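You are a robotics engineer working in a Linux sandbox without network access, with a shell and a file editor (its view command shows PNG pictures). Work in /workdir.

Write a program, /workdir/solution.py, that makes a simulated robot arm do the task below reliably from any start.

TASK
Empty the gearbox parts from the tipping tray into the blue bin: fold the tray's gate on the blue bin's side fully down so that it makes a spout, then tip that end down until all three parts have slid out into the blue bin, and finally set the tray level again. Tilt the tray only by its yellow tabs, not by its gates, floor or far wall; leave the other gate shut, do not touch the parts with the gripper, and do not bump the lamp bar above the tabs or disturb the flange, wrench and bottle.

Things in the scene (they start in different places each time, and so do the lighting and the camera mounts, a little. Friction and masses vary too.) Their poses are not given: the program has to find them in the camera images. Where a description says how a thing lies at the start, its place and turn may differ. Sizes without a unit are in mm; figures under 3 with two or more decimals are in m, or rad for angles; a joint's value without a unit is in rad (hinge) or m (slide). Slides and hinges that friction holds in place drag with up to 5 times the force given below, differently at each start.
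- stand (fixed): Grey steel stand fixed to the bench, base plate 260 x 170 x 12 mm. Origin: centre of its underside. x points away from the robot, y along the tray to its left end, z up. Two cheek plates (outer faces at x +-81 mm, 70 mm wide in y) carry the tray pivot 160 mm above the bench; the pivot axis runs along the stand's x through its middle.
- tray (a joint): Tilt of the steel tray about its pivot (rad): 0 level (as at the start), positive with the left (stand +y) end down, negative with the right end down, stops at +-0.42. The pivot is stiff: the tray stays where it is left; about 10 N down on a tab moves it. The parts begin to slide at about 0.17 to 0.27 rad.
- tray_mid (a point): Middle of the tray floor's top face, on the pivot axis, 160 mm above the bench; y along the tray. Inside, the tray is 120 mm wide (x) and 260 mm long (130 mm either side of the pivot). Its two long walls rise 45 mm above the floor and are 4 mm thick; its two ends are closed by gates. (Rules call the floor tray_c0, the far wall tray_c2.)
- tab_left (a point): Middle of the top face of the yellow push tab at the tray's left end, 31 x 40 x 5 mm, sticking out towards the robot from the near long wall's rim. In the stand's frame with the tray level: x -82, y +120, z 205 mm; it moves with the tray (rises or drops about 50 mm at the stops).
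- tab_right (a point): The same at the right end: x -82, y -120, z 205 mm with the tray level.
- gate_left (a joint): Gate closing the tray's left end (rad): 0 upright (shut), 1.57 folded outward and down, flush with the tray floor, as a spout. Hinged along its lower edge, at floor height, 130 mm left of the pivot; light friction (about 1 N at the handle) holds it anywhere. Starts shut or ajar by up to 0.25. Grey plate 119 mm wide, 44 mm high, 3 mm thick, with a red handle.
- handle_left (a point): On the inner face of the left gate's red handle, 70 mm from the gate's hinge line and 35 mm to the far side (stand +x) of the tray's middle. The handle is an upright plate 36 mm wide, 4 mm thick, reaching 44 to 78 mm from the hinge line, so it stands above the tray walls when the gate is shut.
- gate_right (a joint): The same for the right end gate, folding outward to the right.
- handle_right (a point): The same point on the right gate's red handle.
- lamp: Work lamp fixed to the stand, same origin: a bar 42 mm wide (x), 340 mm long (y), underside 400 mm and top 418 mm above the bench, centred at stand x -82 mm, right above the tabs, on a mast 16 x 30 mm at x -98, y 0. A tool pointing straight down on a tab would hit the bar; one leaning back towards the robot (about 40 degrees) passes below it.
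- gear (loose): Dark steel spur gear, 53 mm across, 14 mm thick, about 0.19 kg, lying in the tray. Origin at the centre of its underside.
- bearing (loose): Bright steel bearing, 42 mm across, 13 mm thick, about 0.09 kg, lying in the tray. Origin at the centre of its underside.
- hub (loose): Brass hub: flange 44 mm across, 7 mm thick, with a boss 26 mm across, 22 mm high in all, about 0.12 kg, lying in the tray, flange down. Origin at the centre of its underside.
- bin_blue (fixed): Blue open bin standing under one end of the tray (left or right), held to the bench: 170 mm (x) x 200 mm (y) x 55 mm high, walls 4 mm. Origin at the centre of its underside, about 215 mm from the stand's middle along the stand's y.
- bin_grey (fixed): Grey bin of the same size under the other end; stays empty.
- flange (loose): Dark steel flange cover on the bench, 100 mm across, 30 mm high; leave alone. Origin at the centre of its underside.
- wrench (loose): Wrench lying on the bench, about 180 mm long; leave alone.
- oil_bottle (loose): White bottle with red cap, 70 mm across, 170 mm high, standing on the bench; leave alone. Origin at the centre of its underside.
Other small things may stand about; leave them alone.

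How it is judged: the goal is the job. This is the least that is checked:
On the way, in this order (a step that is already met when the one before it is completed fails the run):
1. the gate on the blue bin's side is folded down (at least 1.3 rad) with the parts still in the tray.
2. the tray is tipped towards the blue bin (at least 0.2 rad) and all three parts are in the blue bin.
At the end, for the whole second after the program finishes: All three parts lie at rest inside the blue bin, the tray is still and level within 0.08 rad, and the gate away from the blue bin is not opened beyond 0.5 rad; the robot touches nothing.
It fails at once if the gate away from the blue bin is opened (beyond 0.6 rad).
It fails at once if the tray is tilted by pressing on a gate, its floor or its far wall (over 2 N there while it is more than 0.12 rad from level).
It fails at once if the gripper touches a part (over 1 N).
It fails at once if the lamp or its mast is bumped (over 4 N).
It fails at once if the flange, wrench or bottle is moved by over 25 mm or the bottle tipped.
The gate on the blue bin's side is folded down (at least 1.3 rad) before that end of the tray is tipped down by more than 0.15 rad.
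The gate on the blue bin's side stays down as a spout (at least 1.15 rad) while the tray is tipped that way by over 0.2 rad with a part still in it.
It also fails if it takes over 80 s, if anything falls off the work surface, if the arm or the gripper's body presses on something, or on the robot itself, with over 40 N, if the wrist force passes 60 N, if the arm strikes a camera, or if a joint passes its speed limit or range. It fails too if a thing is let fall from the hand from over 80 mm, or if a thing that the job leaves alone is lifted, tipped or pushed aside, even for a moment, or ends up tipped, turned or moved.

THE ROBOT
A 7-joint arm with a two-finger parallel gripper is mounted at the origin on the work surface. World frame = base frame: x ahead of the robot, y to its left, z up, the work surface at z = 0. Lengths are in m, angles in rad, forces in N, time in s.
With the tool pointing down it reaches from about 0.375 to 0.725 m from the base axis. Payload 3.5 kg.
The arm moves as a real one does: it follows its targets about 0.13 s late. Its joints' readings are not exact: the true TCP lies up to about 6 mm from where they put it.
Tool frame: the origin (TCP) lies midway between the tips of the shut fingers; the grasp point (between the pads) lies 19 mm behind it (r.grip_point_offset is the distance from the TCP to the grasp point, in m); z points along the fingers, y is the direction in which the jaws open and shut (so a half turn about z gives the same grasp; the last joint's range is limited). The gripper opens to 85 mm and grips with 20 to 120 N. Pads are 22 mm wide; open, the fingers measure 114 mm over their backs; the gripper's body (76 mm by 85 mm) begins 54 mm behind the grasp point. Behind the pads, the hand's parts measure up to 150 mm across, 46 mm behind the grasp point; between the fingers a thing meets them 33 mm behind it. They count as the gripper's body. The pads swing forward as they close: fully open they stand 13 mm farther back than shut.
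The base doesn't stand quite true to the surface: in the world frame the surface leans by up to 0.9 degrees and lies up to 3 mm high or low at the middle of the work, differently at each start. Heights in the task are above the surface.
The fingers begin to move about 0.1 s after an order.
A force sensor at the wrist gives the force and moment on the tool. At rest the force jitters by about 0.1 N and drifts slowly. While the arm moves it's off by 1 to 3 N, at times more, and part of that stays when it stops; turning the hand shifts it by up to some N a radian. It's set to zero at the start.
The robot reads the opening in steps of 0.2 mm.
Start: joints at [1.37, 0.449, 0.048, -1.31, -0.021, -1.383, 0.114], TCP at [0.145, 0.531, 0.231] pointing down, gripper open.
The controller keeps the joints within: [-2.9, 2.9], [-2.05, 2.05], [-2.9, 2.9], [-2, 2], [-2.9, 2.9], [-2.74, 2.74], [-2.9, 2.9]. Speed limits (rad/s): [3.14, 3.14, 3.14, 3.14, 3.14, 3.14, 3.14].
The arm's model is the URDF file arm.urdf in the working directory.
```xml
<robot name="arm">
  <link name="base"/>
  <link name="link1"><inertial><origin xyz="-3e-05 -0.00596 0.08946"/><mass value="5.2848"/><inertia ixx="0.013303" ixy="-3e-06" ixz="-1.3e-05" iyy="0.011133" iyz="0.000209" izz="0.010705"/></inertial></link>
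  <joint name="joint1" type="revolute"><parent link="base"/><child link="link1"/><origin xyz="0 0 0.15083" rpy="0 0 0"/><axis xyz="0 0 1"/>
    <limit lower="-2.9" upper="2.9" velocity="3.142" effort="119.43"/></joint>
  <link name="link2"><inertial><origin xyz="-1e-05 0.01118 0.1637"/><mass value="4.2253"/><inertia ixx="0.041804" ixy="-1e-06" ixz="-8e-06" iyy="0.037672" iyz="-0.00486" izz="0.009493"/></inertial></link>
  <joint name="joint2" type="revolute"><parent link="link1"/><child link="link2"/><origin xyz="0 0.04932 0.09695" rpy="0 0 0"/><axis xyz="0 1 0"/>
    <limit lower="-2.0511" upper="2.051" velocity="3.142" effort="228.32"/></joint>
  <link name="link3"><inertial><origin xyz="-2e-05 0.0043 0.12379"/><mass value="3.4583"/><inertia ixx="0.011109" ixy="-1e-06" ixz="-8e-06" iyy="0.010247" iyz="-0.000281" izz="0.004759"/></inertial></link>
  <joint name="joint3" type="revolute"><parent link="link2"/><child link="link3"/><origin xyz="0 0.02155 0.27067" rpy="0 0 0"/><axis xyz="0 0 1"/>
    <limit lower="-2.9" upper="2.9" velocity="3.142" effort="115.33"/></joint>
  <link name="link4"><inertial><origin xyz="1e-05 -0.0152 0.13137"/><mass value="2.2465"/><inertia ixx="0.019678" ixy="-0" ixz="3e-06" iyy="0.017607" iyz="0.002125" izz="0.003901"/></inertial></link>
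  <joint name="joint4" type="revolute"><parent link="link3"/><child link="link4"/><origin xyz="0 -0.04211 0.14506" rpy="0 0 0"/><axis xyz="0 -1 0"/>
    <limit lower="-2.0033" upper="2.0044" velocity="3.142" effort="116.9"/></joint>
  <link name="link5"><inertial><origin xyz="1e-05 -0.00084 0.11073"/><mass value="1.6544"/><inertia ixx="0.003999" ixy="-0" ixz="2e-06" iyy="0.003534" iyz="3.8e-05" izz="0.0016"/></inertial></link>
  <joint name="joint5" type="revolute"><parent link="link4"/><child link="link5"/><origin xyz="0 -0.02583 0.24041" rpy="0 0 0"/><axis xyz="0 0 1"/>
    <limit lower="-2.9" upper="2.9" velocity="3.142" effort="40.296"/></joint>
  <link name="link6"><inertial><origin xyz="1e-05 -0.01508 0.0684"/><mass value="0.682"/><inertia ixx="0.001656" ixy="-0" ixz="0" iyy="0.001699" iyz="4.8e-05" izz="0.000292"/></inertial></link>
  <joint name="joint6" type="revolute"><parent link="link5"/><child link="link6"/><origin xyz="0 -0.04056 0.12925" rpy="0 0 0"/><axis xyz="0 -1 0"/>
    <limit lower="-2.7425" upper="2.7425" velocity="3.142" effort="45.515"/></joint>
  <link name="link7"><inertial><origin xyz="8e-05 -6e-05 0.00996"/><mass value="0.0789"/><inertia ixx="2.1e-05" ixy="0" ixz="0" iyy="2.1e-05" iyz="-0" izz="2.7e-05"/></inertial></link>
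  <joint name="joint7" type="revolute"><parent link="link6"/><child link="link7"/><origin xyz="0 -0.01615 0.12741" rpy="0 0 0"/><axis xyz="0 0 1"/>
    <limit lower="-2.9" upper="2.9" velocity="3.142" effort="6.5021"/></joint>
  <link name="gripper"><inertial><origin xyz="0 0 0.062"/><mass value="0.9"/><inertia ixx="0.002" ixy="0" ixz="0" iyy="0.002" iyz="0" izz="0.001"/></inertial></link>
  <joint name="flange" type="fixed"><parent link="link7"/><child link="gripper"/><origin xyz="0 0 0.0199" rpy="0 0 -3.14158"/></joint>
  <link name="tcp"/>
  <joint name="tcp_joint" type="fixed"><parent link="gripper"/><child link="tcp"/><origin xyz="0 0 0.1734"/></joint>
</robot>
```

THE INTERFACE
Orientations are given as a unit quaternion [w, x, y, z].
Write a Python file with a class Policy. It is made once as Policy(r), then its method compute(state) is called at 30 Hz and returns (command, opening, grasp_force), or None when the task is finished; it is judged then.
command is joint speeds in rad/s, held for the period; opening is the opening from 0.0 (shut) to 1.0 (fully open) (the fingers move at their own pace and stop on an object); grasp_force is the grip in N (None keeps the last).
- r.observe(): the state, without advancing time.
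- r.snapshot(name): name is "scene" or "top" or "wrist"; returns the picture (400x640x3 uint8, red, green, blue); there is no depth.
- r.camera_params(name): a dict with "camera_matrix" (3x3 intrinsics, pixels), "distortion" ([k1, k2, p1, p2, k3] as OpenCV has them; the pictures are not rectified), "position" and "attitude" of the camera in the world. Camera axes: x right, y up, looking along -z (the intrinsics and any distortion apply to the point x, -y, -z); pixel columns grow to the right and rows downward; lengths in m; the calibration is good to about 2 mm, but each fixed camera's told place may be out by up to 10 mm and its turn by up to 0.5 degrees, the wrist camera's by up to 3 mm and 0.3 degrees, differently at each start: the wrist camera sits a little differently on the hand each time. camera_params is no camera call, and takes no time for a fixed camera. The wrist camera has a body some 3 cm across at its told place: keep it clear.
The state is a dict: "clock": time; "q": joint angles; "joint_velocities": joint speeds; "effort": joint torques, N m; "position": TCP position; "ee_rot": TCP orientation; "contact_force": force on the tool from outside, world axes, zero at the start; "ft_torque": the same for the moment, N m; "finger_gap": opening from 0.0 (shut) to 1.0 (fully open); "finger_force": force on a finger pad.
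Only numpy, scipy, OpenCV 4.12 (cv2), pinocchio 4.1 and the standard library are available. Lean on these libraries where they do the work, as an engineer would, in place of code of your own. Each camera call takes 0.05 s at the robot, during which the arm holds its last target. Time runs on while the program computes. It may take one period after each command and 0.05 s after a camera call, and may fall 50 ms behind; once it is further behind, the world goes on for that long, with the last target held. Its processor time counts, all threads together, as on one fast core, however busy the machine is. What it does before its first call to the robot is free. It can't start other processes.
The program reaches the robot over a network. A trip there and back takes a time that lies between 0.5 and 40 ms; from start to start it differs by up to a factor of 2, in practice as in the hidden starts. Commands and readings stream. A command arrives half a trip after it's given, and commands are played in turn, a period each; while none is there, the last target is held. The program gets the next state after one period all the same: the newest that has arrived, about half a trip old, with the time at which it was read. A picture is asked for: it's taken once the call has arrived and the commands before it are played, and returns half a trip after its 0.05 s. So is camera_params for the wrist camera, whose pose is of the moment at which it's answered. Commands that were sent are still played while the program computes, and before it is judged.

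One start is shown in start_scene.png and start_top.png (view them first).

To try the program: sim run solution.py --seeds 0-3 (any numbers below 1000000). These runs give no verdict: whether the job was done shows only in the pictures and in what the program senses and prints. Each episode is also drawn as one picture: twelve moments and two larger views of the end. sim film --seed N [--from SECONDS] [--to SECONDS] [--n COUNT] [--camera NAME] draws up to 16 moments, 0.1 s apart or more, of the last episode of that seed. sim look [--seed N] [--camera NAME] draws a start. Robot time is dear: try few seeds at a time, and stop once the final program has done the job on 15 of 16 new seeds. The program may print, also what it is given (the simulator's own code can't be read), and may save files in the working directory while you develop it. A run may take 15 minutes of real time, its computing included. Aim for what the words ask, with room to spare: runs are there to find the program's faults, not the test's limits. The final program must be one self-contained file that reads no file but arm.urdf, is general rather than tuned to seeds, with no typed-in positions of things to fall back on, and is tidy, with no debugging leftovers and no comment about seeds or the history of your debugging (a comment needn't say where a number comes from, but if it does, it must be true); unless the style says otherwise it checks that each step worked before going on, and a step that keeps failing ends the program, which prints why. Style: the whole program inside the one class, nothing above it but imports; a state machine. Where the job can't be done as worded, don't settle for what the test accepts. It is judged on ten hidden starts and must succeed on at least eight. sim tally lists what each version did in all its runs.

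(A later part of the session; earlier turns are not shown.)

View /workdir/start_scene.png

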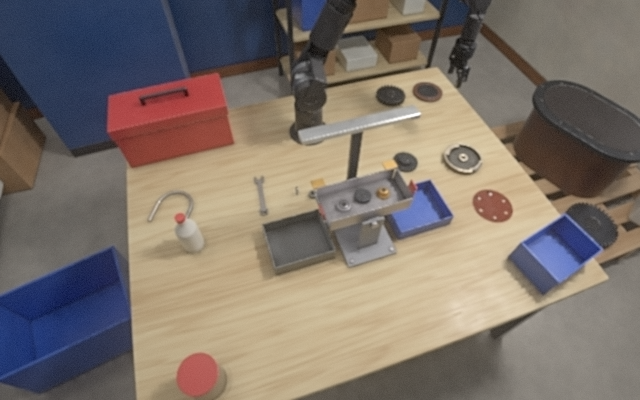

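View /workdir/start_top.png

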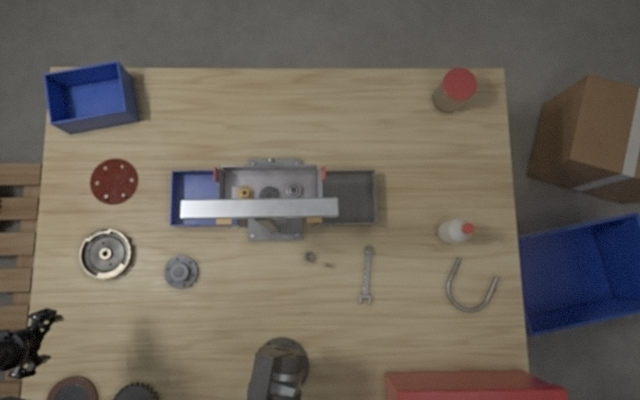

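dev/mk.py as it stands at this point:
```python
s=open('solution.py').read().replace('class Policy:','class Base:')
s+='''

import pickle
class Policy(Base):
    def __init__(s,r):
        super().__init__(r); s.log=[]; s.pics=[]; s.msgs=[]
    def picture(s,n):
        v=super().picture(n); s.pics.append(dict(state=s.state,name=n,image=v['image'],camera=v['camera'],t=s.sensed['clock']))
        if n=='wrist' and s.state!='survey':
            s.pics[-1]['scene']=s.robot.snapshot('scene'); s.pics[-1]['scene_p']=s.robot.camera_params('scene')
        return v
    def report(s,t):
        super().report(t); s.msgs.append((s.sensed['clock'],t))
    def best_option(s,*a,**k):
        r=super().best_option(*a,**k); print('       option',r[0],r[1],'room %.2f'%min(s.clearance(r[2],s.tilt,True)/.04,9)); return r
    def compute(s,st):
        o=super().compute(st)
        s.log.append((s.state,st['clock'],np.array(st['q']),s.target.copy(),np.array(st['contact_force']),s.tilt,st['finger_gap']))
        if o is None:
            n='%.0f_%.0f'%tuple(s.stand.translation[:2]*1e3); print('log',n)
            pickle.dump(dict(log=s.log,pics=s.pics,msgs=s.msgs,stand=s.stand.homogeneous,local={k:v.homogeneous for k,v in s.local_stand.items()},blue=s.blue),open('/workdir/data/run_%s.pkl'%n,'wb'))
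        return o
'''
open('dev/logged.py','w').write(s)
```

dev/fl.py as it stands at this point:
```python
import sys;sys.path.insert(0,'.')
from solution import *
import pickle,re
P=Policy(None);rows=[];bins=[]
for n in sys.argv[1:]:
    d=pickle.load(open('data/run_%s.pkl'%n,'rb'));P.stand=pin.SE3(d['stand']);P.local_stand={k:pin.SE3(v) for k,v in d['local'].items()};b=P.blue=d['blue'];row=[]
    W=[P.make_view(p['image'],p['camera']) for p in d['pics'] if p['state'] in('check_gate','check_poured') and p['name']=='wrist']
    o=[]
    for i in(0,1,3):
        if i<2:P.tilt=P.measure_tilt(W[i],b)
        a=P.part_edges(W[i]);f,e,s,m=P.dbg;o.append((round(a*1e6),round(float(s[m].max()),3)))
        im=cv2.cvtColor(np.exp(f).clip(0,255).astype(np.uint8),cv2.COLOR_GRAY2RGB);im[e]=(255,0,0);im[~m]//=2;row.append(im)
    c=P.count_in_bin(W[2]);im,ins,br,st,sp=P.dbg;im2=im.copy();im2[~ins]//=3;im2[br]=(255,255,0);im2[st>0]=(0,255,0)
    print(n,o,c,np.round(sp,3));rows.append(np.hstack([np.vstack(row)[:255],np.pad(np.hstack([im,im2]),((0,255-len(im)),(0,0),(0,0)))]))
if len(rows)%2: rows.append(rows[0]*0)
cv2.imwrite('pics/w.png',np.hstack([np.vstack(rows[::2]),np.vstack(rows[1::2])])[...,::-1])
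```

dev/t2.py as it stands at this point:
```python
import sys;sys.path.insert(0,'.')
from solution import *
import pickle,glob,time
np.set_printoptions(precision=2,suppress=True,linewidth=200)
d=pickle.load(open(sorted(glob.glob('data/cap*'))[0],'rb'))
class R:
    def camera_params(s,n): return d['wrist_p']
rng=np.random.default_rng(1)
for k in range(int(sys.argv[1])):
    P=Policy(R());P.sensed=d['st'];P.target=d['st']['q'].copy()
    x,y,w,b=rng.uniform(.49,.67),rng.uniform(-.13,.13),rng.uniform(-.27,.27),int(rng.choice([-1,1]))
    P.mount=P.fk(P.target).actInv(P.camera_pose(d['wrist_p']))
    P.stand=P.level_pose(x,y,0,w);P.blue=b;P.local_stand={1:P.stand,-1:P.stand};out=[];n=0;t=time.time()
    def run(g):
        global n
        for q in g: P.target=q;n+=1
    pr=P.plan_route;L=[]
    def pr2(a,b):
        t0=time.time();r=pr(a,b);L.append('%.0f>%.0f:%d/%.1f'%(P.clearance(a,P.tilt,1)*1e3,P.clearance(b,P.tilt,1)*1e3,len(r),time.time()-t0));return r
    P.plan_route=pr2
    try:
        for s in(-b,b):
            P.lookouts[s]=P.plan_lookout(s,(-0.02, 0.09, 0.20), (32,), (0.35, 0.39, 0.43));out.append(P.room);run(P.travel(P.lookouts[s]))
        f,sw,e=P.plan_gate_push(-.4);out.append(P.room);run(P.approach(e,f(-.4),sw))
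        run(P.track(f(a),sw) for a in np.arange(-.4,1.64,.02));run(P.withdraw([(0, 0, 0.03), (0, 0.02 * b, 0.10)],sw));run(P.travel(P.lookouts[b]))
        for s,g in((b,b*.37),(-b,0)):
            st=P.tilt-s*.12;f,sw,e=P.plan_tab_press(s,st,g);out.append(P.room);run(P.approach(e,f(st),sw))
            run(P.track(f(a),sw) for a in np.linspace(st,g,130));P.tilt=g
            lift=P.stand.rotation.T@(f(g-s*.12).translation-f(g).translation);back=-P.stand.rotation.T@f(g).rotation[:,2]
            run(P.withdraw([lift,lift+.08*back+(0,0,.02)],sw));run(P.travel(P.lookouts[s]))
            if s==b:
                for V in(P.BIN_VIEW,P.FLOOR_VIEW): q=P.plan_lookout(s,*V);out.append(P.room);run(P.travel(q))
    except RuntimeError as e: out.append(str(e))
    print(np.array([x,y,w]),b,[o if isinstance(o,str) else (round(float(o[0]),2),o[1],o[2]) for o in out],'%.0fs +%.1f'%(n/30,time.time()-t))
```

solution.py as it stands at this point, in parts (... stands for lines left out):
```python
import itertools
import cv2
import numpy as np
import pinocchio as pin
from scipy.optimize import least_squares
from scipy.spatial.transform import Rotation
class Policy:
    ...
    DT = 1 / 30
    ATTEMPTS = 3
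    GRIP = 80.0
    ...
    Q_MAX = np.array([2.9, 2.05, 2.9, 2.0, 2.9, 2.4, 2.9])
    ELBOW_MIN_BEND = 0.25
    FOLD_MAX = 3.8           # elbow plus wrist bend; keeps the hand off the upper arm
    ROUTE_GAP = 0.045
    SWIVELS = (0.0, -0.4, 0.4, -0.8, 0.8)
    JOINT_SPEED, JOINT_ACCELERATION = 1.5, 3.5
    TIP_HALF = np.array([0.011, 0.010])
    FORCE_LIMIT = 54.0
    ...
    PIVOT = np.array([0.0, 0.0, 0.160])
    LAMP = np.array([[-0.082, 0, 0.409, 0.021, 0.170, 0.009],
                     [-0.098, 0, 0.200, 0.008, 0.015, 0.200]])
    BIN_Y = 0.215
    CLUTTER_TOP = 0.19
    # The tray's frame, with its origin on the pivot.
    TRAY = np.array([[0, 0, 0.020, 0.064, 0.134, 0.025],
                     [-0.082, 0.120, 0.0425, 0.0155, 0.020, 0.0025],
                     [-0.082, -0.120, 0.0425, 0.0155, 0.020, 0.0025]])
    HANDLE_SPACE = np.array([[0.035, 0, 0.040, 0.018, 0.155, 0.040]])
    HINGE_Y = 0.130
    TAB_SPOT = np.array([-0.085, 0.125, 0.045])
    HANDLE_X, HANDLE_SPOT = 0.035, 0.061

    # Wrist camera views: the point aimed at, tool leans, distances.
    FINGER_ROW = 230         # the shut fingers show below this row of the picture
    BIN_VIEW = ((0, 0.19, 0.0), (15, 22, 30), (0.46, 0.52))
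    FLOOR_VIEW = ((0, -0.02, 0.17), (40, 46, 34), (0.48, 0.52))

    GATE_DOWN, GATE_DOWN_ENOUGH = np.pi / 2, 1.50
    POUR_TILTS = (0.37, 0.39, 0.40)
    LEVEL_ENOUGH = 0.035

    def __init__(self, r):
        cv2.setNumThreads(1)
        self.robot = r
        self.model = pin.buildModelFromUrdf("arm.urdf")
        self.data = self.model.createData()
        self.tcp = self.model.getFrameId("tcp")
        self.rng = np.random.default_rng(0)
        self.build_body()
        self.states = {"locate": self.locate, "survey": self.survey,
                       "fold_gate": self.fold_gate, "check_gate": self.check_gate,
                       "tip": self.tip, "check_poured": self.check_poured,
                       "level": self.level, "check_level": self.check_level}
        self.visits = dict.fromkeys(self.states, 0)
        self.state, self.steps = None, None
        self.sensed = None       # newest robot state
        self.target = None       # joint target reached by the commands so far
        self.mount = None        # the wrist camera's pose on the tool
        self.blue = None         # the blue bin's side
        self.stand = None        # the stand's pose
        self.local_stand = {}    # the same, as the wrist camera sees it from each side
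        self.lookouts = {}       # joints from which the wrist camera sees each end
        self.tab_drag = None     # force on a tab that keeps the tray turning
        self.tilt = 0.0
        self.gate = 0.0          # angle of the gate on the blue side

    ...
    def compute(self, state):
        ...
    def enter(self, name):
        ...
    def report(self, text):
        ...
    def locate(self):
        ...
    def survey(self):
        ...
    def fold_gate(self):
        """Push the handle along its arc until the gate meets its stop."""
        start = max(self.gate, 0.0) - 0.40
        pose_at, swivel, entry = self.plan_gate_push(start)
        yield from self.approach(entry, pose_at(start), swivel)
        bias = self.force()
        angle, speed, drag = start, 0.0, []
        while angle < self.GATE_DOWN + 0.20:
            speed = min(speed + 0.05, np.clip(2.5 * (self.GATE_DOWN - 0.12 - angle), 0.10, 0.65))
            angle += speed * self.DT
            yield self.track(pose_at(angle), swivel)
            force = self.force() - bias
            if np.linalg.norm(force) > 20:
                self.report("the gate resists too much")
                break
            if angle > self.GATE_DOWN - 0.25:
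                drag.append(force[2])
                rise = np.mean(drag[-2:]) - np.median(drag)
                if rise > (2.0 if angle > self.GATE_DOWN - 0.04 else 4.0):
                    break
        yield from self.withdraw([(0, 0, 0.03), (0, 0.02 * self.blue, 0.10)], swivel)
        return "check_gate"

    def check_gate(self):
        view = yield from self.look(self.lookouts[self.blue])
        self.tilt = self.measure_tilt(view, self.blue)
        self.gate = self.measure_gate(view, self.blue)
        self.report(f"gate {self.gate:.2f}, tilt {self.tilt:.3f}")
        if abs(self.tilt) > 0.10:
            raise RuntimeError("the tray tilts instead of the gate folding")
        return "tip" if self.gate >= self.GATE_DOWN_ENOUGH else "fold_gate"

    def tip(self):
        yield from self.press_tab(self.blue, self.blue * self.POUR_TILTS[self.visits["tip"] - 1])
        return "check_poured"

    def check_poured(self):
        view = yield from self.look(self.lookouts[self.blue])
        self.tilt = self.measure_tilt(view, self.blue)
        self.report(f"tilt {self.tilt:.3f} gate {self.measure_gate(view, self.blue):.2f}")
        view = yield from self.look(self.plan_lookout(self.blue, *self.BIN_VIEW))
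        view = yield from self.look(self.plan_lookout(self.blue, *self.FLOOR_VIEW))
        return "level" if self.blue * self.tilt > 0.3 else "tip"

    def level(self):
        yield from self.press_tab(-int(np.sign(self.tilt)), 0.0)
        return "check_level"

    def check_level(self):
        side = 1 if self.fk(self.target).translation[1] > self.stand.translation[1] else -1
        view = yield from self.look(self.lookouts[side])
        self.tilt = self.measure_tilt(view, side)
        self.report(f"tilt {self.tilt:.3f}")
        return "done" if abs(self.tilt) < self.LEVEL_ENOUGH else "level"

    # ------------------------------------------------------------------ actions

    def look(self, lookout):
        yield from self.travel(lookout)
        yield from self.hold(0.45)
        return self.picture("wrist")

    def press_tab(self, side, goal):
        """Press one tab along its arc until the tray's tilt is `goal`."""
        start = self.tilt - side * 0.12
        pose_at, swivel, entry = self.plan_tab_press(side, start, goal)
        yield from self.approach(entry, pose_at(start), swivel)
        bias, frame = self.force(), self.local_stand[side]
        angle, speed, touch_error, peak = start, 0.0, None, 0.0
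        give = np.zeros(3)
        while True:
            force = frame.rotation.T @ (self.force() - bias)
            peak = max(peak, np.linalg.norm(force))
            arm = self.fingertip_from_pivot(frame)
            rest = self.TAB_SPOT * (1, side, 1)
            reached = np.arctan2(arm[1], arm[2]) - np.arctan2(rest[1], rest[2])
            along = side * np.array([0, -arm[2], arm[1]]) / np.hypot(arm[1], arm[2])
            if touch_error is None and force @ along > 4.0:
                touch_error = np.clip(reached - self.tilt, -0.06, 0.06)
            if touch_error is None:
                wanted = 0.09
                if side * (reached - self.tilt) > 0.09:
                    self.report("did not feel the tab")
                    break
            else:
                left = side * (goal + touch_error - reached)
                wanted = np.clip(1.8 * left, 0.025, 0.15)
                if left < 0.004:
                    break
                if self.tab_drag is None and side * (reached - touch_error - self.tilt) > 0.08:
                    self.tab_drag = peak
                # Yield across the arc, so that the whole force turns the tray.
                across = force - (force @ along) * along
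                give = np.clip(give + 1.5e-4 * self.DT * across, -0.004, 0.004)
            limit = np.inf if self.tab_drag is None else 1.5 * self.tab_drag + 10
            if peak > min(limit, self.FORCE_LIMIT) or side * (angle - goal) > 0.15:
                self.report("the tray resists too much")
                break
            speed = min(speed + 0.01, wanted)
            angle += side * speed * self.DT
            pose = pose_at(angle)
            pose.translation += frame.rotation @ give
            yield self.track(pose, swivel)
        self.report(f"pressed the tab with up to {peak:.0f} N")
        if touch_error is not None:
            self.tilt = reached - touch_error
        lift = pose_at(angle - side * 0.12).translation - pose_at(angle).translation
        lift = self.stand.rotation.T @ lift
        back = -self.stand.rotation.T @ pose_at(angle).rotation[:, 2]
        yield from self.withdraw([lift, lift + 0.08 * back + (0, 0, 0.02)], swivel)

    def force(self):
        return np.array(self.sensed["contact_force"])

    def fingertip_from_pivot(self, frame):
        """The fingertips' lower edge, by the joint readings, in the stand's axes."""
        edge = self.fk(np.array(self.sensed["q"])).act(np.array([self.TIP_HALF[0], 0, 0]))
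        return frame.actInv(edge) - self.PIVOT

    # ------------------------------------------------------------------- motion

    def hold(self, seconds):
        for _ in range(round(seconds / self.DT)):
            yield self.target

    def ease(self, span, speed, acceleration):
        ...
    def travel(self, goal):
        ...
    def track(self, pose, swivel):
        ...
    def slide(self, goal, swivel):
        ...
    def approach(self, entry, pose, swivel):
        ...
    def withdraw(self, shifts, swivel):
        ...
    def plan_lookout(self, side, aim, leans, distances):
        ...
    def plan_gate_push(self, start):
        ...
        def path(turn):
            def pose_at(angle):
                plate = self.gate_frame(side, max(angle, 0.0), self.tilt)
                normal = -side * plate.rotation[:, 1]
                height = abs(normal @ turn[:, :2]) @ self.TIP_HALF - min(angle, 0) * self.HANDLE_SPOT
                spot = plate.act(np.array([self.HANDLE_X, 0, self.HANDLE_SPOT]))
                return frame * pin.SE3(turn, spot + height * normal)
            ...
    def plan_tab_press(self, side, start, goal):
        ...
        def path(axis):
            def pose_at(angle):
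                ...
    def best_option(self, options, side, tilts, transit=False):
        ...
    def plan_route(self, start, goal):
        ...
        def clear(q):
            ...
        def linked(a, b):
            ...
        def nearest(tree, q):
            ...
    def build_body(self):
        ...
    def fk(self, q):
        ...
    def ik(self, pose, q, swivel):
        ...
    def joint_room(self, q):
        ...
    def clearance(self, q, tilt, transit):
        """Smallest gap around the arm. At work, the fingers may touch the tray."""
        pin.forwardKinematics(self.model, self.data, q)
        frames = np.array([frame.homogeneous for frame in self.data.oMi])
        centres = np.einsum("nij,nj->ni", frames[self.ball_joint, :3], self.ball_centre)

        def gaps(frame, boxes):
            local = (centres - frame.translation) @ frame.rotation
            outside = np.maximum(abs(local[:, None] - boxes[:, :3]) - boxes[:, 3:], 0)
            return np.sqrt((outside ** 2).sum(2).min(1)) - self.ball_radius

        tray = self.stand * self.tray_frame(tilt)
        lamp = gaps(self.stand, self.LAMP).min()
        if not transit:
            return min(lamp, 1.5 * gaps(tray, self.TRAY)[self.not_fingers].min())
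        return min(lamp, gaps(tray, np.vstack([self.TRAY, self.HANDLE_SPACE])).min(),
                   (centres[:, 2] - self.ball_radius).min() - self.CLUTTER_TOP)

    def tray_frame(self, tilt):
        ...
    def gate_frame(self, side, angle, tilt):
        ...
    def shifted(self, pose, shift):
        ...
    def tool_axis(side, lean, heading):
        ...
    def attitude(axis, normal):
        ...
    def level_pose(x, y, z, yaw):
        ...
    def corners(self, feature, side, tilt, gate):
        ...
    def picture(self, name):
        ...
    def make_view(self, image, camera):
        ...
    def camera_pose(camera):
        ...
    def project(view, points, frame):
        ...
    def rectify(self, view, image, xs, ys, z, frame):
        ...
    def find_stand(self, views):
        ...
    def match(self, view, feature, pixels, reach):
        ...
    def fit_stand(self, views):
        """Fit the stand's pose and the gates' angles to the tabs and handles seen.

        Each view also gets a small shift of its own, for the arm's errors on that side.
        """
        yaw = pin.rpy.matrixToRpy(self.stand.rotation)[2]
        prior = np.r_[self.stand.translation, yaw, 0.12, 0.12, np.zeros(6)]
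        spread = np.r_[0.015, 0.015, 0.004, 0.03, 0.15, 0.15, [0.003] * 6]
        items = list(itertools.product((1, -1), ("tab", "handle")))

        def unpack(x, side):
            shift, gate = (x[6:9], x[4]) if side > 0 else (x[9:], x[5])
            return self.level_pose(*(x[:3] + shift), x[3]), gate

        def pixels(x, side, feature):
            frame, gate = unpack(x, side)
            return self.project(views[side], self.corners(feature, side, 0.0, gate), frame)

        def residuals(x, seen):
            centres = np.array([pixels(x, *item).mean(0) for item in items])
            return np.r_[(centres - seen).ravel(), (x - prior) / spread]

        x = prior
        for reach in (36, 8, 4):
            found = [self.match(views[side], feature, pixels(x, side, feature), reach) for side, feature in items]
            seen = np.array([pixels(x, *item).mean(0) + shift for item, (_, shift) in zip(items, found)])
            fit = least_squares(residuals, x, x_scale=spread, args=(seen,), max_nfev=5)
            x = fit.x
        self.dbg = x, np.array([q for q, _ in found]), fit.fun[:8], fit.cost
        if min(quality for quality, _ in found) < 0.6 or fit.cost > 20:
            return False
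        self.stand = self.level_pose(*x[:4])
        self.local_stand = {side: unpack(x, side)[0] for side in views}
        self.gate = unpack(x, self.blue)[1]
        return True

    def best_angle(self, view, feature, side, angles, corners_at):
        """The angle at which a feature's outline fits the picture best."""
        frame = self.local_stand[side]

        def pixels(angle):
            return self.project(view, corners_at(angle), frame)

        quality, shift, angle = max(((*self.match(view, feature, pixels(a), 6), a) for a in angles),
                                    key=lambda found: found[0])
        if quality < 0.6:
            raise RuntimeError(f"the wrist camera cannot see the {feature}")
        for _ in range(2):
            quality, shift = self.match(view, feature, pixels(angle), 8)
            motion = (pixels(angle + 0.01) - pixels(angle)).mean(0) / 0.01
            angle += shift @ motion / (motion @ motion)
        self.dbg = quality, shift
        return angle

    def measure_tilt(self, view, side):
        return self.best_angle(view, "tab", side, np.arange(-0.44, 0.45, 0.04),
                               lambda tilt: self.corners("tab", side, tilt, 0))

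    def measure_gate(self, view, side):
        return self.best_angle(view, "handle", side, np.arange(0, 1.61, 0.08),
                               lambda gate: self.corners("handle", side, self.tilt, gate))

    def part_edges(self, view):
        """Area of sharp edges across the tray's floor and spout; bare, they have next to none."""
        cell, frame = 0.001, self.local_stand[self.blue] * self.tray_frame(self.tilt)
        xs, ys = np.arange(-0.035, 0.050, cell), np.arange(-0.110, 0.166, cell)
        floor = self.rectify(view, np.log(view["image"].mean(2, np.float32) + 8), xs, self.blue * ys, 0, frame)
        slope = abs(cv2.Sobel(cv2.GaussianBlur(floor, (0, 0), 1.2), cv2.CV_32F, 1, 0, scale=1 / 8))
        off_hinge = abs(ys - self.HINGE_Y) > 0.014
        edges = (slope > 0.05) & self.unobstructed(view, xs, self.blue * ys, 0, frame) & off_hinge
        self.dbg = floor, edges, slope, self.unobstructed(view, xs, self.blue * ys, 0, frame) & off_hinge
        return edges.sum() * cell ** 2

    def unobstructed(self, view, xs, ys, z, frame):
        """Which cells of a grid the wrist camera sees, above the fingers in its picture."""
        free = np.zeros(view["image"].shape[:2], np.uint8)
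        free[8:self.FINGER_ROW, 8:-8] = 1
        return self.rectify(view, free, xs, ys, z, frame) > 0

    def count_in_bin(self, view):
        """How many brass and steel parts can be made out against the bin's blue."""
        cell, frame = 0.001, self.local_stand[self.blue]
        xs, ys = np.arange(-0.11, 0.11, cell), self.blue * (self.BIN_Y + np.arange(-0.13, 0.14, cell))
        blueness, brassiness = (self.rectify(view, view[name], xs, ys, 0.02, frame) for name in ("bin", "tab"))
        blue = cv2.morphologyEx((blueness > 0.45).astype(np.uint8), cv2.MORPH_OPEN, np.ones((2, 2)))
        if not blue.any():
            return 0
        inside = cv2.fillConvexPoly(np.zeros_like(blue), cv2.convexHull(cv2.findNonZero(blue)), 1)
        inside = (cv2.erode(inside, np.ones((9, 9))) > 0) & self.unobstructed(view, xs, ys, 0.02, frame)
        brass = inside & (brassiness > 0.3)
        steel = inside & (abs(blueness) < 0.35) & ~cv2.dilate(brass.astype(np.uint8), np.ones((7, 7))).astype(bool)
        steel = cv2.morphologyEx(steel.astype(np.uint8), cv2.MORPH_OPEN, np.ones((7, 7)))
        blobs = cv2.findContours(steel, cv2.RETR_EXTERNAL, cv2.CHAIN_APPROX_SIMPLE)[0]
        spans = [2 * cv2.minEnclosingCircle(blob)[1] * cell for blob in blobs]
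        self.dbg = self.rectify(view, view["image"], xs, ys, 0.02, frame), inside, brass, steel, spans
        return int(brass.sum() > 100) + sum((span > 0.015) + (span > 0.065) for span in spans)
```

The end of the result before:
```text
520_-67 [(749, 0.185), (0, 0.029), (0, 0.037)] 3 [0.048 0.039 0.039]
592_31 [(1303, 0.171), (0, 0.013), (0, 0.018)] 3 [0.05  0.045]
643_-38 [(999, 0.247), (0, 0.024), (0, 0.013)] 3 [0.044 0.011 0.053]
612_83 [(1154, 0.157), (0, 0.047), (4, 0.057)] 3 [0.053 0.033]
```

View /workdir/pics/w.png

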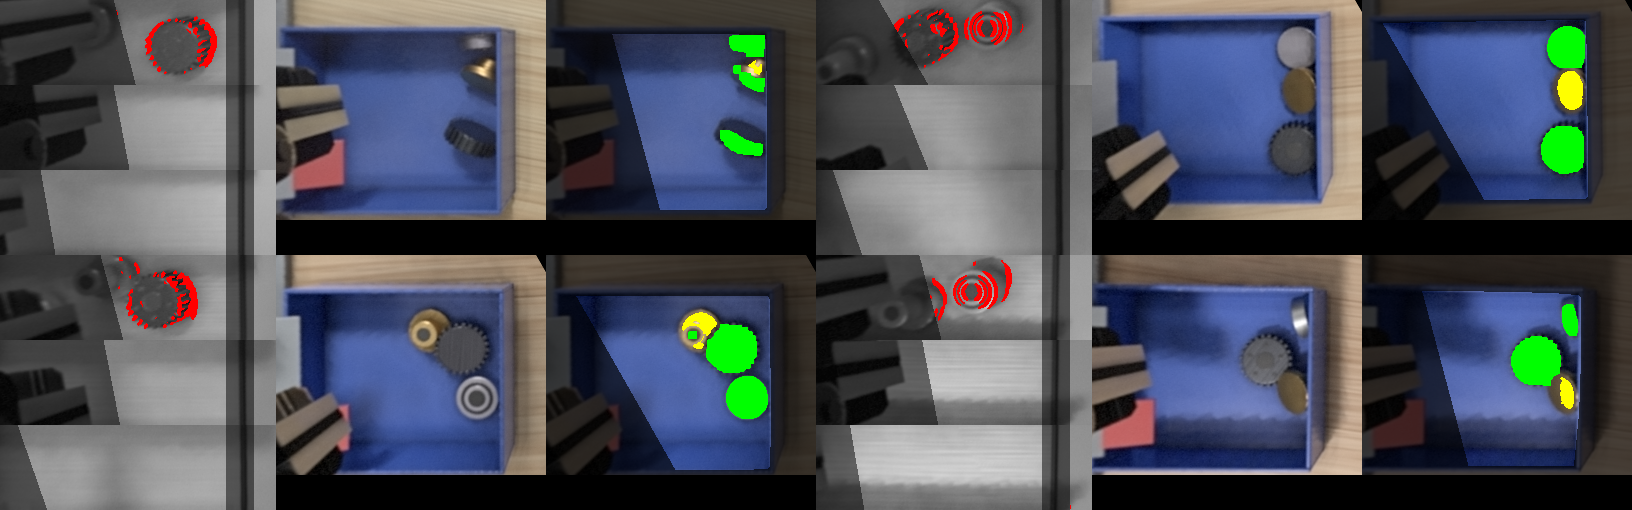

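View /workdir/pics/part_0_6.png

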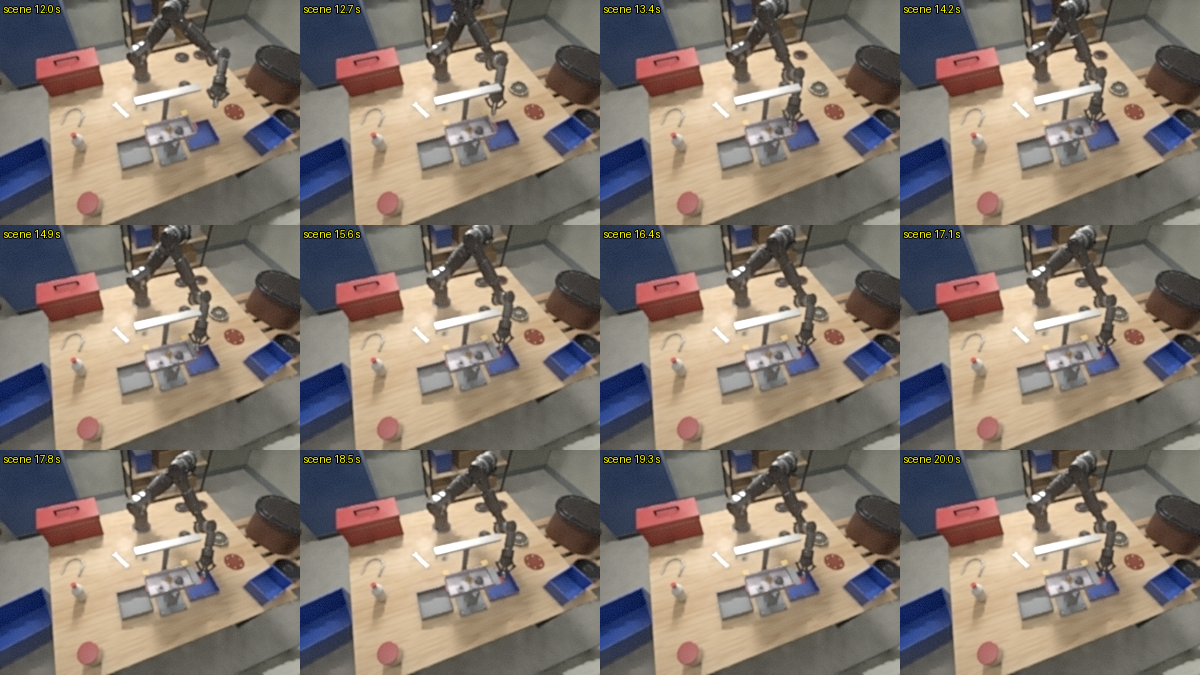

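```bash
cd /workdir; python3 - <<'E'
import re
s=open('solution.py').read()
def rep(a,b):
    global s
    assert s.count(a)==1,a
    s=s.replace(a,b)
s=re.sub(r' *self\.(dbg|room) = .*\n','',s)
a=s.index('    def check_gate');b=s.index('    # ------------------------------------------------------------------ actions')
s=s[:a]+'''    def check_gate(self):
        """The gate must be down and the tray still level."""
        view = yield from self.look(self.lookouts[self.blue])
        self.update_tilt(view, self.blue)
        self.update_gate(view)
        self.report(f"gate at {self.gate:.2f}, tray at {self.tilt:.3f}")
        if abs(self.tilt) > 0.10:
            raise RuntimeError("the tray tilts instead of the gate folding")
        return "tip" if self.gate >= self.GATE_DOWN_ENOUGH else "fold_gate"

    def tip(self):
        """Press the blue side's tab down, further with each attempt."""
        yield from self.press_tab(self.blue, self.blue * self.POUR_TILTS[self.visits["tip"] - 1])
        return "check_poured"

    def check_poured(self):
        """The tray and its spout must be bare; the parts are also counted in the bin."""
        near = yield from self.look(self.lookouts[self.blue])
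        self.update_tilt(near, self.blue)
        far = yield from self.look(self.plan_lookout(self.blue, *self.FLOOR_VIEW))
        bare = max(self.part_edges(near), self.part_edges(far)) < self.BARE_EDGE_AREA
        view = yield from self.look(self.plan_lookout(self.blue, *self.BIN_VIEW))
        count = self.count_in_bin(view)
        self.report(f"tray at {self.tilt:.3f} and {'bare' if bare else 'not bare'}, "
                    f"{count} of {self.PARTS} parts made out in the bin")
        # Parts in the bin can hide one another, and a hard shadow can look like a part.
        poured = bare or (count == self.PARTS and self.visits["tip"] > 1)
        return "level" if poured and self.blue * self.tilt > 0.2 else "tip"

    def level(self):
        """Press the raised tab down until the tray is level."""
        yield from self.press_tab(-1 if self.tilt > 0 else 1, 0.0)
        return "check_level"

    def check_level(self):
        view = yield from self.look(self.lookouts[self.last_tab])
        self.update_tilt(view, self.last_tab)
        self.report(f"tray at {self.tilt:.3f}")
        return "done" if abs(self.tilt) < self.LEVEL_ENOUGH else "level"

'''+s[b:]
rep('''angle > self.GATE_DOWN - 0.04 else 4.0):
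''','''angle > self.GATE_DOWN - 0.04 else 4.0):
                    self.report("felt the gate's stop")
                    self.gate = self.GATE_DOWN
''')
a=s.index('    def press_tab');b=s.index('    def force(self)')
s=s[:a]+'''    def press_tab(self, side, goal):
        """Press one tab along its arc until the tray's tilt, counted from first touch, is `goal`."""
        start = self.tilt - side * self.TAB_STANDOFF
        pose_at, swivel, entry = self.plan_tab_press(side, start, goal)
        yield from self.approach(entry, pose_at(start), swivel)
        self.last_tab = side
        bias, frame, first_tilt = self.force(), self.local_stand[side], self.tilt
        cruise = self.POUR_SPEED if side * goal > 0 else self.LEVEL_SPEED
        angle, speed, peak, give, touch_error = start, 0.0, 0.0, np.zeros(3), None
        while True:
            force = frame.rotation.T @ (self.force() - bias)
            peak = max(peak, np.linalg.norm(force))
            reached, backward = self.place_on_arc(side)
            if touch_error is None and force @ backward > 4.0:
                touch_error = np.clip(reached - first_tilt, -0.06, 0.06)
            if touch_error is None:
                wanted = 0.09
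                if side * (reached - first_tilt) > 0.09:
                    self.report("did not feel the tab")
                    break
            else:
                self.tilt = reached - touch_error
                left = side * (goal - self.tilt)
                if left < 0:
                    break
                wanted = np.clip(1.8 * left, 0.03, cruise)
                if self.tab_limit == self.FORCE_LIMIT and side * (self.tilt - first_tilt) > 0.08:
                    self.tab_limit = min(self.FORCE_LIMIT, 1.5 * peak + 10)
                # Yield across the arc, so that the whole force turns the tray.
                across = force - (force @ backward) * backward
                give = np.clip(give + 1.5e-4 * self.DT * across, -0.004, 0.004)
            if peak > self.tab_limit or side * (angle - goal) > 0.15:
                self.report("the tray resists too much")
                break
            speed = min(speed + 0.01, wanted)
            angle += side * speed * self.DT
            yield self.track(self.shifted(pose_at(angle), give), swivel)
        self.report(f"pressed the tab with up to {peak:.0f} N")
        pressed, raised = pose_at(angle), pose_at(angle - side * self.TAB_STANDOFF)
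        lift = frame.rotation.T @ (raised.translation - pressed.translation)
        back = -frame.rotation.T @ pressed.rotation[:, 2]
        yield from self.withdraw([lift, lift + 0.08 * back + (0, 0, 0.02)], swivel)

'''+s[b:]
a=s.index('    def fingertip_from_pivot');b=s.index('    # ------------------------------------------------------------------- motion')
s=s[:a]+'''    def place_on_arc(self, side):
        """The tilt that puts a tab at the fingertips' lower edge, and the way back up its arc."""
        edge = self.fk(np.array(self.sensed["q"])).act(np.array([self.TIP_HALF[0], 0, 0]))
        _, y, z = self.local_stand[side].actInv(edge) - self.PIVOT
        tilt = np.arctan2(y, z) - np.arctan2(side * self.TAB_SPOT[1], self.TAB_SPOT[2])
        return tilt, side * np.array([0, -z, y]) / np.hypot(y, z)

'''+s[b:]
rep("        self.tab_drag = None     # force on a tab that keeps the tray turning\n        self.tilt = 0.0\n","        self.last_tab = None     # side of the tab pressed last\n        self.tab_limit = self.FORCE_LIMIT   # lowered once the pivot's drag is known\n        self.tilt = 0.0          # the tray's angle\n")
rep('''    POUR_TILTS = (0.37, 0.39, 0.40)
''','''    POUR_TILTS = (0.37, 0.40, 0.42)
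    POUR_SPEED, LEVEL_SPEED = 0.11, 0.16
    TAB_STANDOFF = 0.11      # angle above a tab at which a press begins
''')
rep('''    LEVEL_ENOUGH = 0.035
''','''    LEVEL_ENOUGH = 0.04
    PARTS = 3
''')
rep('''    GATE_DOWN, GATE''','''    # The job.
    GATE_DOWN, GATE''')
rep('''    # Wrist camera views: the point aimed at, tool leans, distances.
    FINGER_ROW = 230         # the shut fingers show below this row of the picture
''','''    # Wrist camera; a view is (point aimed at, tool leans, distances).
    FINGER_ROW = 230         # the shut fingers show below this row of the picture
    GOOD_MATCH = 0.6
    BARE_EDGE_AREA = 120e-6
''')
rep("((0, -0.02, 0.17), (40, 46, 34), (0.48, 0.52))","((0, -0.05, 0.18), (40, 46, 34), (0.50, 0.54))")
rep("((0, 0.19, 0.0), (15, 22, 30), (0.46, 0.52))","((0, 0.18, 0.0), (10, 18, 28), (0.46, 0.52))")
rep("quality for quality, _ in found) < 0.6","quality for quality, _ in found) < self.GOOD_MATCH")
rep('''        if quality < 0.6:
            raise RuntimeError(f"the wrist camera cannot see the {feature}")
        for _ in range(2):
            quality, shift = self.match(view, feature, pixels(angle), 8)
''','''        if quality < self.GOOD_MATCH:
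            self.report(f"cannot see the {feature}; going by touch")
            return None
        for _ in range(2):
            _, shift = self.match(view, feature, pixels(angle), 8)
''')
rep('''        quality, shift, angle = max(((*self.match(view, feature, pixels(a), 6), a) for a in angles),
                                    key=lambda found: found[0])
''','''        quality, angle = max((self.match(view, feature, pixels(a), 6)[0], a) for a in angles)
''')
rep("outline fits the picture best.","outline fits the picture best, or None.")
a=s.index('    def measure_tilt');b=s.index('    def part_edges')
s=s[:a]+'''    def update_tilt(self, view, side):
        seen = self.best_angle(view, "tab", side, np.arange(-0.44, 0.45, 0.04),
                               lambda tilt: self.corners("tab", side, tilt, 0))
        if seen is not None:
            self.tilt = seen

    def update_gate(self, view):
        seen = self.best_angle(view, "handle", self.blue, np.arange(0, 1.7, 0.08),
                               lambda gate: self.corners("handle", self.blue, self.tilt, gate))
        if seen is not None:
            self.gate = seen

'''+s[b:]
a=s.index('    def part_edges');b=s.index('    def unobstructed')
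s=s[:a]+'''    def part_edges(self, view):
        """Area of sharp edges across the tray's floor and spout; bare, they have next to none."""
        cell, frame = 0.001, self.local_stand[self.blue] * self.tray_frame(self.tilt)
        xs, ys = np.arange(-0.035, 0.048, cell), self.blue * np.arange(-0.110, 0.163, cell)
        # In the blue channel brass stands out from the steel floor.
        floor = self.rectify(view, np.log(view["image"][..., 2].astype(np.float32) + 8), xs, ys, 0, frame)
        slope = cv2.Sobel(cv2.GaussianBlur(floor, (0, 0), 1.2), cv2.CV_32F, 1, 0, scale=1 / 8)
        off_hinge = abs(self.blue * ys - self.HINGE_Y) > 0.014
        edges = (abs(slope) > 0.05) & off_hinge & self.unobstructed(view, xs, ys, 0, frame)
        return edges.sum() * cell ** 2

'''+s[b:]
a=s.index('    def count_in_bin')
s=s[:a]+'''    def count_in_bin(self, view):
        """How many brass and steel parts can be made out against the bin's blue."""
        cell, frame = 0.001, self.local_stand[self.blue]
        xs, ys = np.arange(-0.11, 0.11, cell), self.blue * (self.BIN_Y + np.arange(-0.13, 0.14, cell))
        blueness = self.rectify(view, view["bin"], xs, ys, 0.02, frame)
        blue = (blueness > 0.45).astype(np.uint8)
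        if not blue.any():
            return 0
        inside = cv2.fillConvexPoly(np.zeros_like(blue), cv2.convexHull(cv2.findNonZero(blue)), 1)
        inside = cv2.erode(inside, np.ones((9, 9))) & self.unobstructed(view, xs, ys, 0.02, frame)
        red = self.rectify(view, view["handle"], xs, ys, 0.02, frame) > 0.35
        inside &= 1 - cv2.dilate(red.astype(np.uint8), np.ones((9, 9)))
        brass = inside & (blueness < -0.25)
        steel = inside & (blueness < 0.35) & (1 - cv2.dilate(brass, np.ones((11, 11))))
        steel = cv2.morphologyEx(steel, cv2.MORPH_OPEN, np.ones((7, 7)))
        blobs = cv2.findContours(steel, cv2.RETR_EXTERNAL, cv2.CHAIN_APPROX_SIMPLE)[0]
        spans = [2 * cv2.minEnclosingCircle(blob)[1] * cell for blob in blobs]
        # A steel blob wider than the gear is two parts that touch.
        steel_parts = sum((span > 0.02) + (span > 0.065) for span in spans)
        return int(brass.sum() > 60) + min(steel_parts, self.PARTS - 1)
'''
rep('''                spot = plate.act(np.array([self.HANDLE_X, 0, self.HANDLE_SPOT]))
''','''                # The fingers creep outward, so that their friction does not tip the tray.
                radius = self.HANDLE_SPOT + 0.003 * (max(angle, 0.0) - self.GATE_DOWN)
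                spot = plate.act(np.array([self.HANDLE_X, 0, radius]))
''')
rep("0.035, 0.061\n","0.035, 0.062\n")
open('solution.py','w').write(s)
E
cat > dev/fl.py <<'E'
import sys;sys.path.insert(0,'.')
from solution import *
import pickle
P=Policy(None)
for n in sys.argv[1:]:
    d=pickle.load(open('data/run_%s.pkl'%n,'rb'));P.stand=pin.SE3(d['stand']);P.local_stand={k:pin.SE3(v) for k,v in d['local'].items()};b=P.blue=d['blue']
    W=[P.make_view(p['image'],p['camera']) for p in d['pics'] if p['state'] in('check_gate','check_poured') and p['name']=='wrist'];o=[]
    for i in(0,1,3):
        if i<2:P.update_tilt(W[i],b)
        o.append(round(P.part_edges(W[i])*1e6))
    print(n,o,P.count_in_bin(W[2]))
E
python3 dev/fl.py 520_-67 592_31 643_-38 612_83
cat > dev/t3.py <<'E'
import sys;sys.path.insert(0,'.')
from solution import *
np.set_printoptions(precision=0,suppress=True,linewidth=200)
P=Policy(None)
for x,y,w,b in[(.643,-.038,-.06,1),(.62,.1,-.15,1),(.6,-.12,.09,-1),(.58,.07,-.19,1)]:
    P.stand=P.level_pose(x,y,0,w);P.blue=b;P.local_stand={1:P.stand,-1:P.stand}
    f,sw,q=P.plan_gate_push(-.4);print(f(0).rotation[:,2]*100,f(0).rotation[:,0]*100)
    for a in(-.4,0,.4,.8,1.2,1.6):
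        q=P.ik(f(a),q,sw);P.clearance(q,0,False);fr=np.array([m.homogeneous for m in P.data.oMi]);c=np.einsum("nij,nj->ni",fr[P.ball_joint,:3],P.ball_centre)
        def gaps(frame,boxes):
            l=(c-frame.translation)@frame.rotation;return (np.sqrt((np.maximum(abs(l[:,None]-boxes[:,:3])-boxes[:,3:],0)**2).sum(2).min(1))-P.ball_radius)*1e3
        print(a,gaps(P.stand*P.tray_frame(0),P.TRAY)[-8:],'lamp',gaps(P.stand,P.LAMP).min().round())
E
python3 dev/t3.py
```

```text
520_-67 [766, 0, 0] 3
592_31 [1253, 0, 0] 3
643_-38 [1106, 0, 0] 3
612_83 [1229, 0, 5] 3
[ 74. -49. -47.] [-39.  26. -88.]
-0.4 [16. 54. 37. 21. 35. 25.  8. -1.] lamp 45.0
0 [37. 64. 45. 29. 52. 25.  9. -1.] lamp 54.0
0.4 [58. 77. 58. 41. 70. 27. 20.  5.] lamp 61.0
0.8 [78. 88. 68. 51. 87. 26. 32. 18.] lamp 80.0
1.2 [ 96.  93.  74.  58. 100.  25.  44.  35.] lamp 106.0
1.6 [109.  91.  75.  60. 108.  27.  53.  45.] lamp 133.0
[ 69. -55. -47.] [-37.  29. -88.]
-0.4 [16. 54. 37. 21. 35. 25.  8. -1.] lamp 46.0
0 [37. 64. 45. 29. 52. 25.  9. -1.] lamp 54.0
0.4 [58. 77. 58. 41. 70. 27. 20.  5.] lamp 61.0
0.8 [78. 88. 68. 51. 87. 26. 32. 18.] lamp 80.0
1.2 [ 96.  93.  74.  58. 100.  25.  44.  35.] lamp 106.0
1.6 [109.  91.  75.  60. 108.  27.  53.  45.] lamp 133.0
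[ 72.  51. -47.] [-38. -27. -88.]
-0.4 [23. 54. 37. 21. 25. 35.  8. -1.] lamp 39.0
0 [45. 64. 45. 29. 25. 52.  9. -1.] lamp 49.0
0.4 [66. 77. 58. 41. 27. 70. 20.  5.] lamp 60.0
0.8 [87. 88. 68. 51. 26. 87. 32. 18.] lamp 80.0
1.2 [105.  93.  74.  58.  25. 100.  44.  35.] lamp 106.0
1.6 [117.  91.  75.  60.  27. 108.  53.  45.] lamp 115.0
[ 67. -58. -47.] [-35.  31. -88.]
-0.4 [16. 54. 37. 21. 35. 25.  8. -1.] lamp 46.0
0 [37. 64. 45. 29. 52. 25.  9. -1.] lamp 54.0
0.4 [58. 77. 58. 41. 70. 27. 20.  5.] lamp 61.0
0.8 [78. 88. 68. 51. 87. 26. 32. 18.] lamp 80.0
1.2 [ 96.  93.  74.  58. 100.  25.  44.  35.] lamp 106.0
1.6 [109.  91.  75.  60. 108.  27.  53.  45.] lamp 133.0
```

```bash
cd /workdir; python3 - <<'E'
s=open('solution.py').read()
a=s.index("                plate = self.gate_frame(side, max");b=s.index("                return frame * pin.SE3(turn, spot + height")
s=s[:a]+'''                opened, standoff = max(angle, 0.0), max(-angle, 0.0) * self.HANDLE_SPOT
                plate = self.gate_frame(side, opened, self.tilt)
                normal = -side * plate.rotation[:, 1]
                height = abs(normal @ turn[:, :2]) @ self.TIP_HALF + standoff
                # A leaning hand starts short, so that only its pads meet the handle's near edge.
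                x = self.HANDLE_X - 0.010 * turn[0, 2] * np.cos(opened)
                # The fingers creep outward, so that their friction does not tip the tray.
                radius = self.HANDLE_SPOT + 0.003 * (opened - self.GATE_DOWN)
                spot = plate.act(np.array([x, 0, radius]))
'''+s[b:]
open('solution.py','w').write(s)
s=open('dev/t2.py').read()
s=s.replace("out.append(P.room)","out.append(LAST[0])").replace("rng=np.random.default_rng(1)","rng=np.random.default_rng(1);LAST=[0]\nbo=Policy.best_option\ndef bo2(s,*a,**k):\n    r=bo(s,*a,**k);LAST[0]=(0,r[0],r[1]);return r\nPolicy.best_option=bo2").replace("(round(float(o[0]),2),o[1],o[2])","o[1]")
open('dev/t2.py','w').write(s)
E
python3 dev/t3.py | head -7; python3 dev/t2.py 300 > /tmp/t2.txt; grep "'" /tmp/t2.txt; awk '{print $(NF-1)}' /tmp/t2.txt | sort | uniq -c | tail -4
python3 dev/mk.py; cat dev/logged.py > dev/sab.py; cat >> dev/sab.py <<'E'
_P=Policy
class Policy(_P):
    def fold_gate(s):
        if s.visits['fold_gate']==1 and s.blue>0:
            start=max(s.gate,0)-.4; f,sw,e=s.plan_gate_push(start); yield from s.approach(e,f(start),sw)
            for a in np.arange(start,1.0,.02): yield s.track(f(a),sw)
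            yield from s.withdraw([(0, 0, 0.03), (0, 0.02 * s.blue, 0.08)], sw)
            return 'check_gate'
        return (yield from super().fold_gate())
    def tip(s):
        if s.visits['tip']==1 and s.blue<0:
            yield from s.press_tab(s.blue,s.blue*.12); return 'check_poured'
        return (yield from super().tip())
    def level(s):
        if s.visits['level']==1 and s.blue>0:
            yield from s.press_tab(-s.blue,-s.blue*.07); return 'check_level'
        return (yield from super().level())
E
sim run dev/sab.py --seeds 6-7
```

```text
[ 74. -49. -47.] [-39.  26. -88.]
-0.4 [18. 54. 37. 21. 35. 25.  8. -1.] lamp 49.0
0 [39. 64. 45. 27. 52. 25.  9. -1.] lamp 55.0
0.4 [59. 77. 58. 39. 70. 27. 20.  5.] lamp 62.0
0.8 [79. 88. 68. 50. 87. 25. 32. 18.] lamp 80.0
1.2 [ 97.  93.  74.  57. 100.  24.  44.  35.] lamp 106.0
1.6 [109.  91.  75.  60. 108.  27.  53.  45.] lamp 133.0
[ 0.49 -0.11  0.25] -1 [1, 11, 0, 0, 0, 6, 'no arm posture reaches there with enough room'] 29s +0.3
     32 44s
     18 45s
      9 46s
      8 47s
seed 6: stopped at 80.00 s: out of time (80.0 s, 1.1 s of it while the program computed)
  peaks (forces smoothed over 0.04 s; joint_speed as a share of its limit): {'wrist_N': 12.75, 'joint_speed': 0.48}
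  printed:
      0.0 s  the blue bin is on the left
           option 5 0.0 room 1.62
           option 1 0.8 room 1.45
      9.7 s  stand at [ 0.643 -0.038  0.003], gate 0.06
           option 18 -0.4 room 0.63
     18.8 s  gate at 0.91, tray at -0.005
           option 18 -0.4 room 1.13
     27.1 s  felt the gate's stop
     30.5 s  gate at 1.67, tray at -0.005
           option 0 -0.4 room 1.16
     39.6 s  pressed the tab with up to 10 N
           option 6 0.0 room 1.75
           option 0 0.8 room 2.30
     46.8 s  tray at 0.374 and not bare, 3 of 3 parts made out in the bin
           option 0 -0.4 room 1.00
     52.4 s  pressed the tab with up to 11 N
           option 6 0.0 room 1.75
           option 0 0.8 room 2.30
     59.7 s  tray at 0.404 and not bare, 3 of 3 parts made out in the bin
           option 9 -0.8 room 1.17
     72.9 s  pressed the tab with up to 13 N
     76.8 s  tray at -0.073
           option 0 -0.4 room 1.42
seed 7: ran (63.03 s, 0.64 s of it while the program computed)
  peaks (forces smoothed over 0.04 s; joint_speed as a share of its limit): {'wrist_N': 10.67, 'joint_speed': 0.48}
  printed:
      0.0 s  the blue bin is on the right
           option 11 0.0 room 1.40
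           option 1 0.0 room 1.39
      7.9 s  stand at [0.612 0.083 0.005], gate 0.22
           option 1 0.0 room 0.84
     17.2 s  felt the gate's stop
     19.7 s  gate at 1.58, tray at -0.001
           option 0 -0.8 room 1.15
     27.1 s  pressed the tab with up to 11 N
           option 1 0.0 room 1.50
           option 0 0.0 room 2.21
     33.9 s  tray at -0.126 and not bare, 0 of 3 parts made out in the bin
           option 2 0.0 room 1.28
     41.4 s  pressed the tab with up to 11 N
           option 1 0.0 room 1.50
           option 0 0.0 room 2.21
     47.8 s  tray at -0.404 and bare, 3 of 3 parts made out in the bin
           option 7 -0.4 room 1.10
     58.5 s  pressed the tab with up to 11 N
     61.4 s  tray at -0.013
    log 612_83
seed 6 drawn, picture: /workdir/pics/film_18_6.png
seed 7 drawn, picture: /workdir/pics/film_18_7.png
2 run
```

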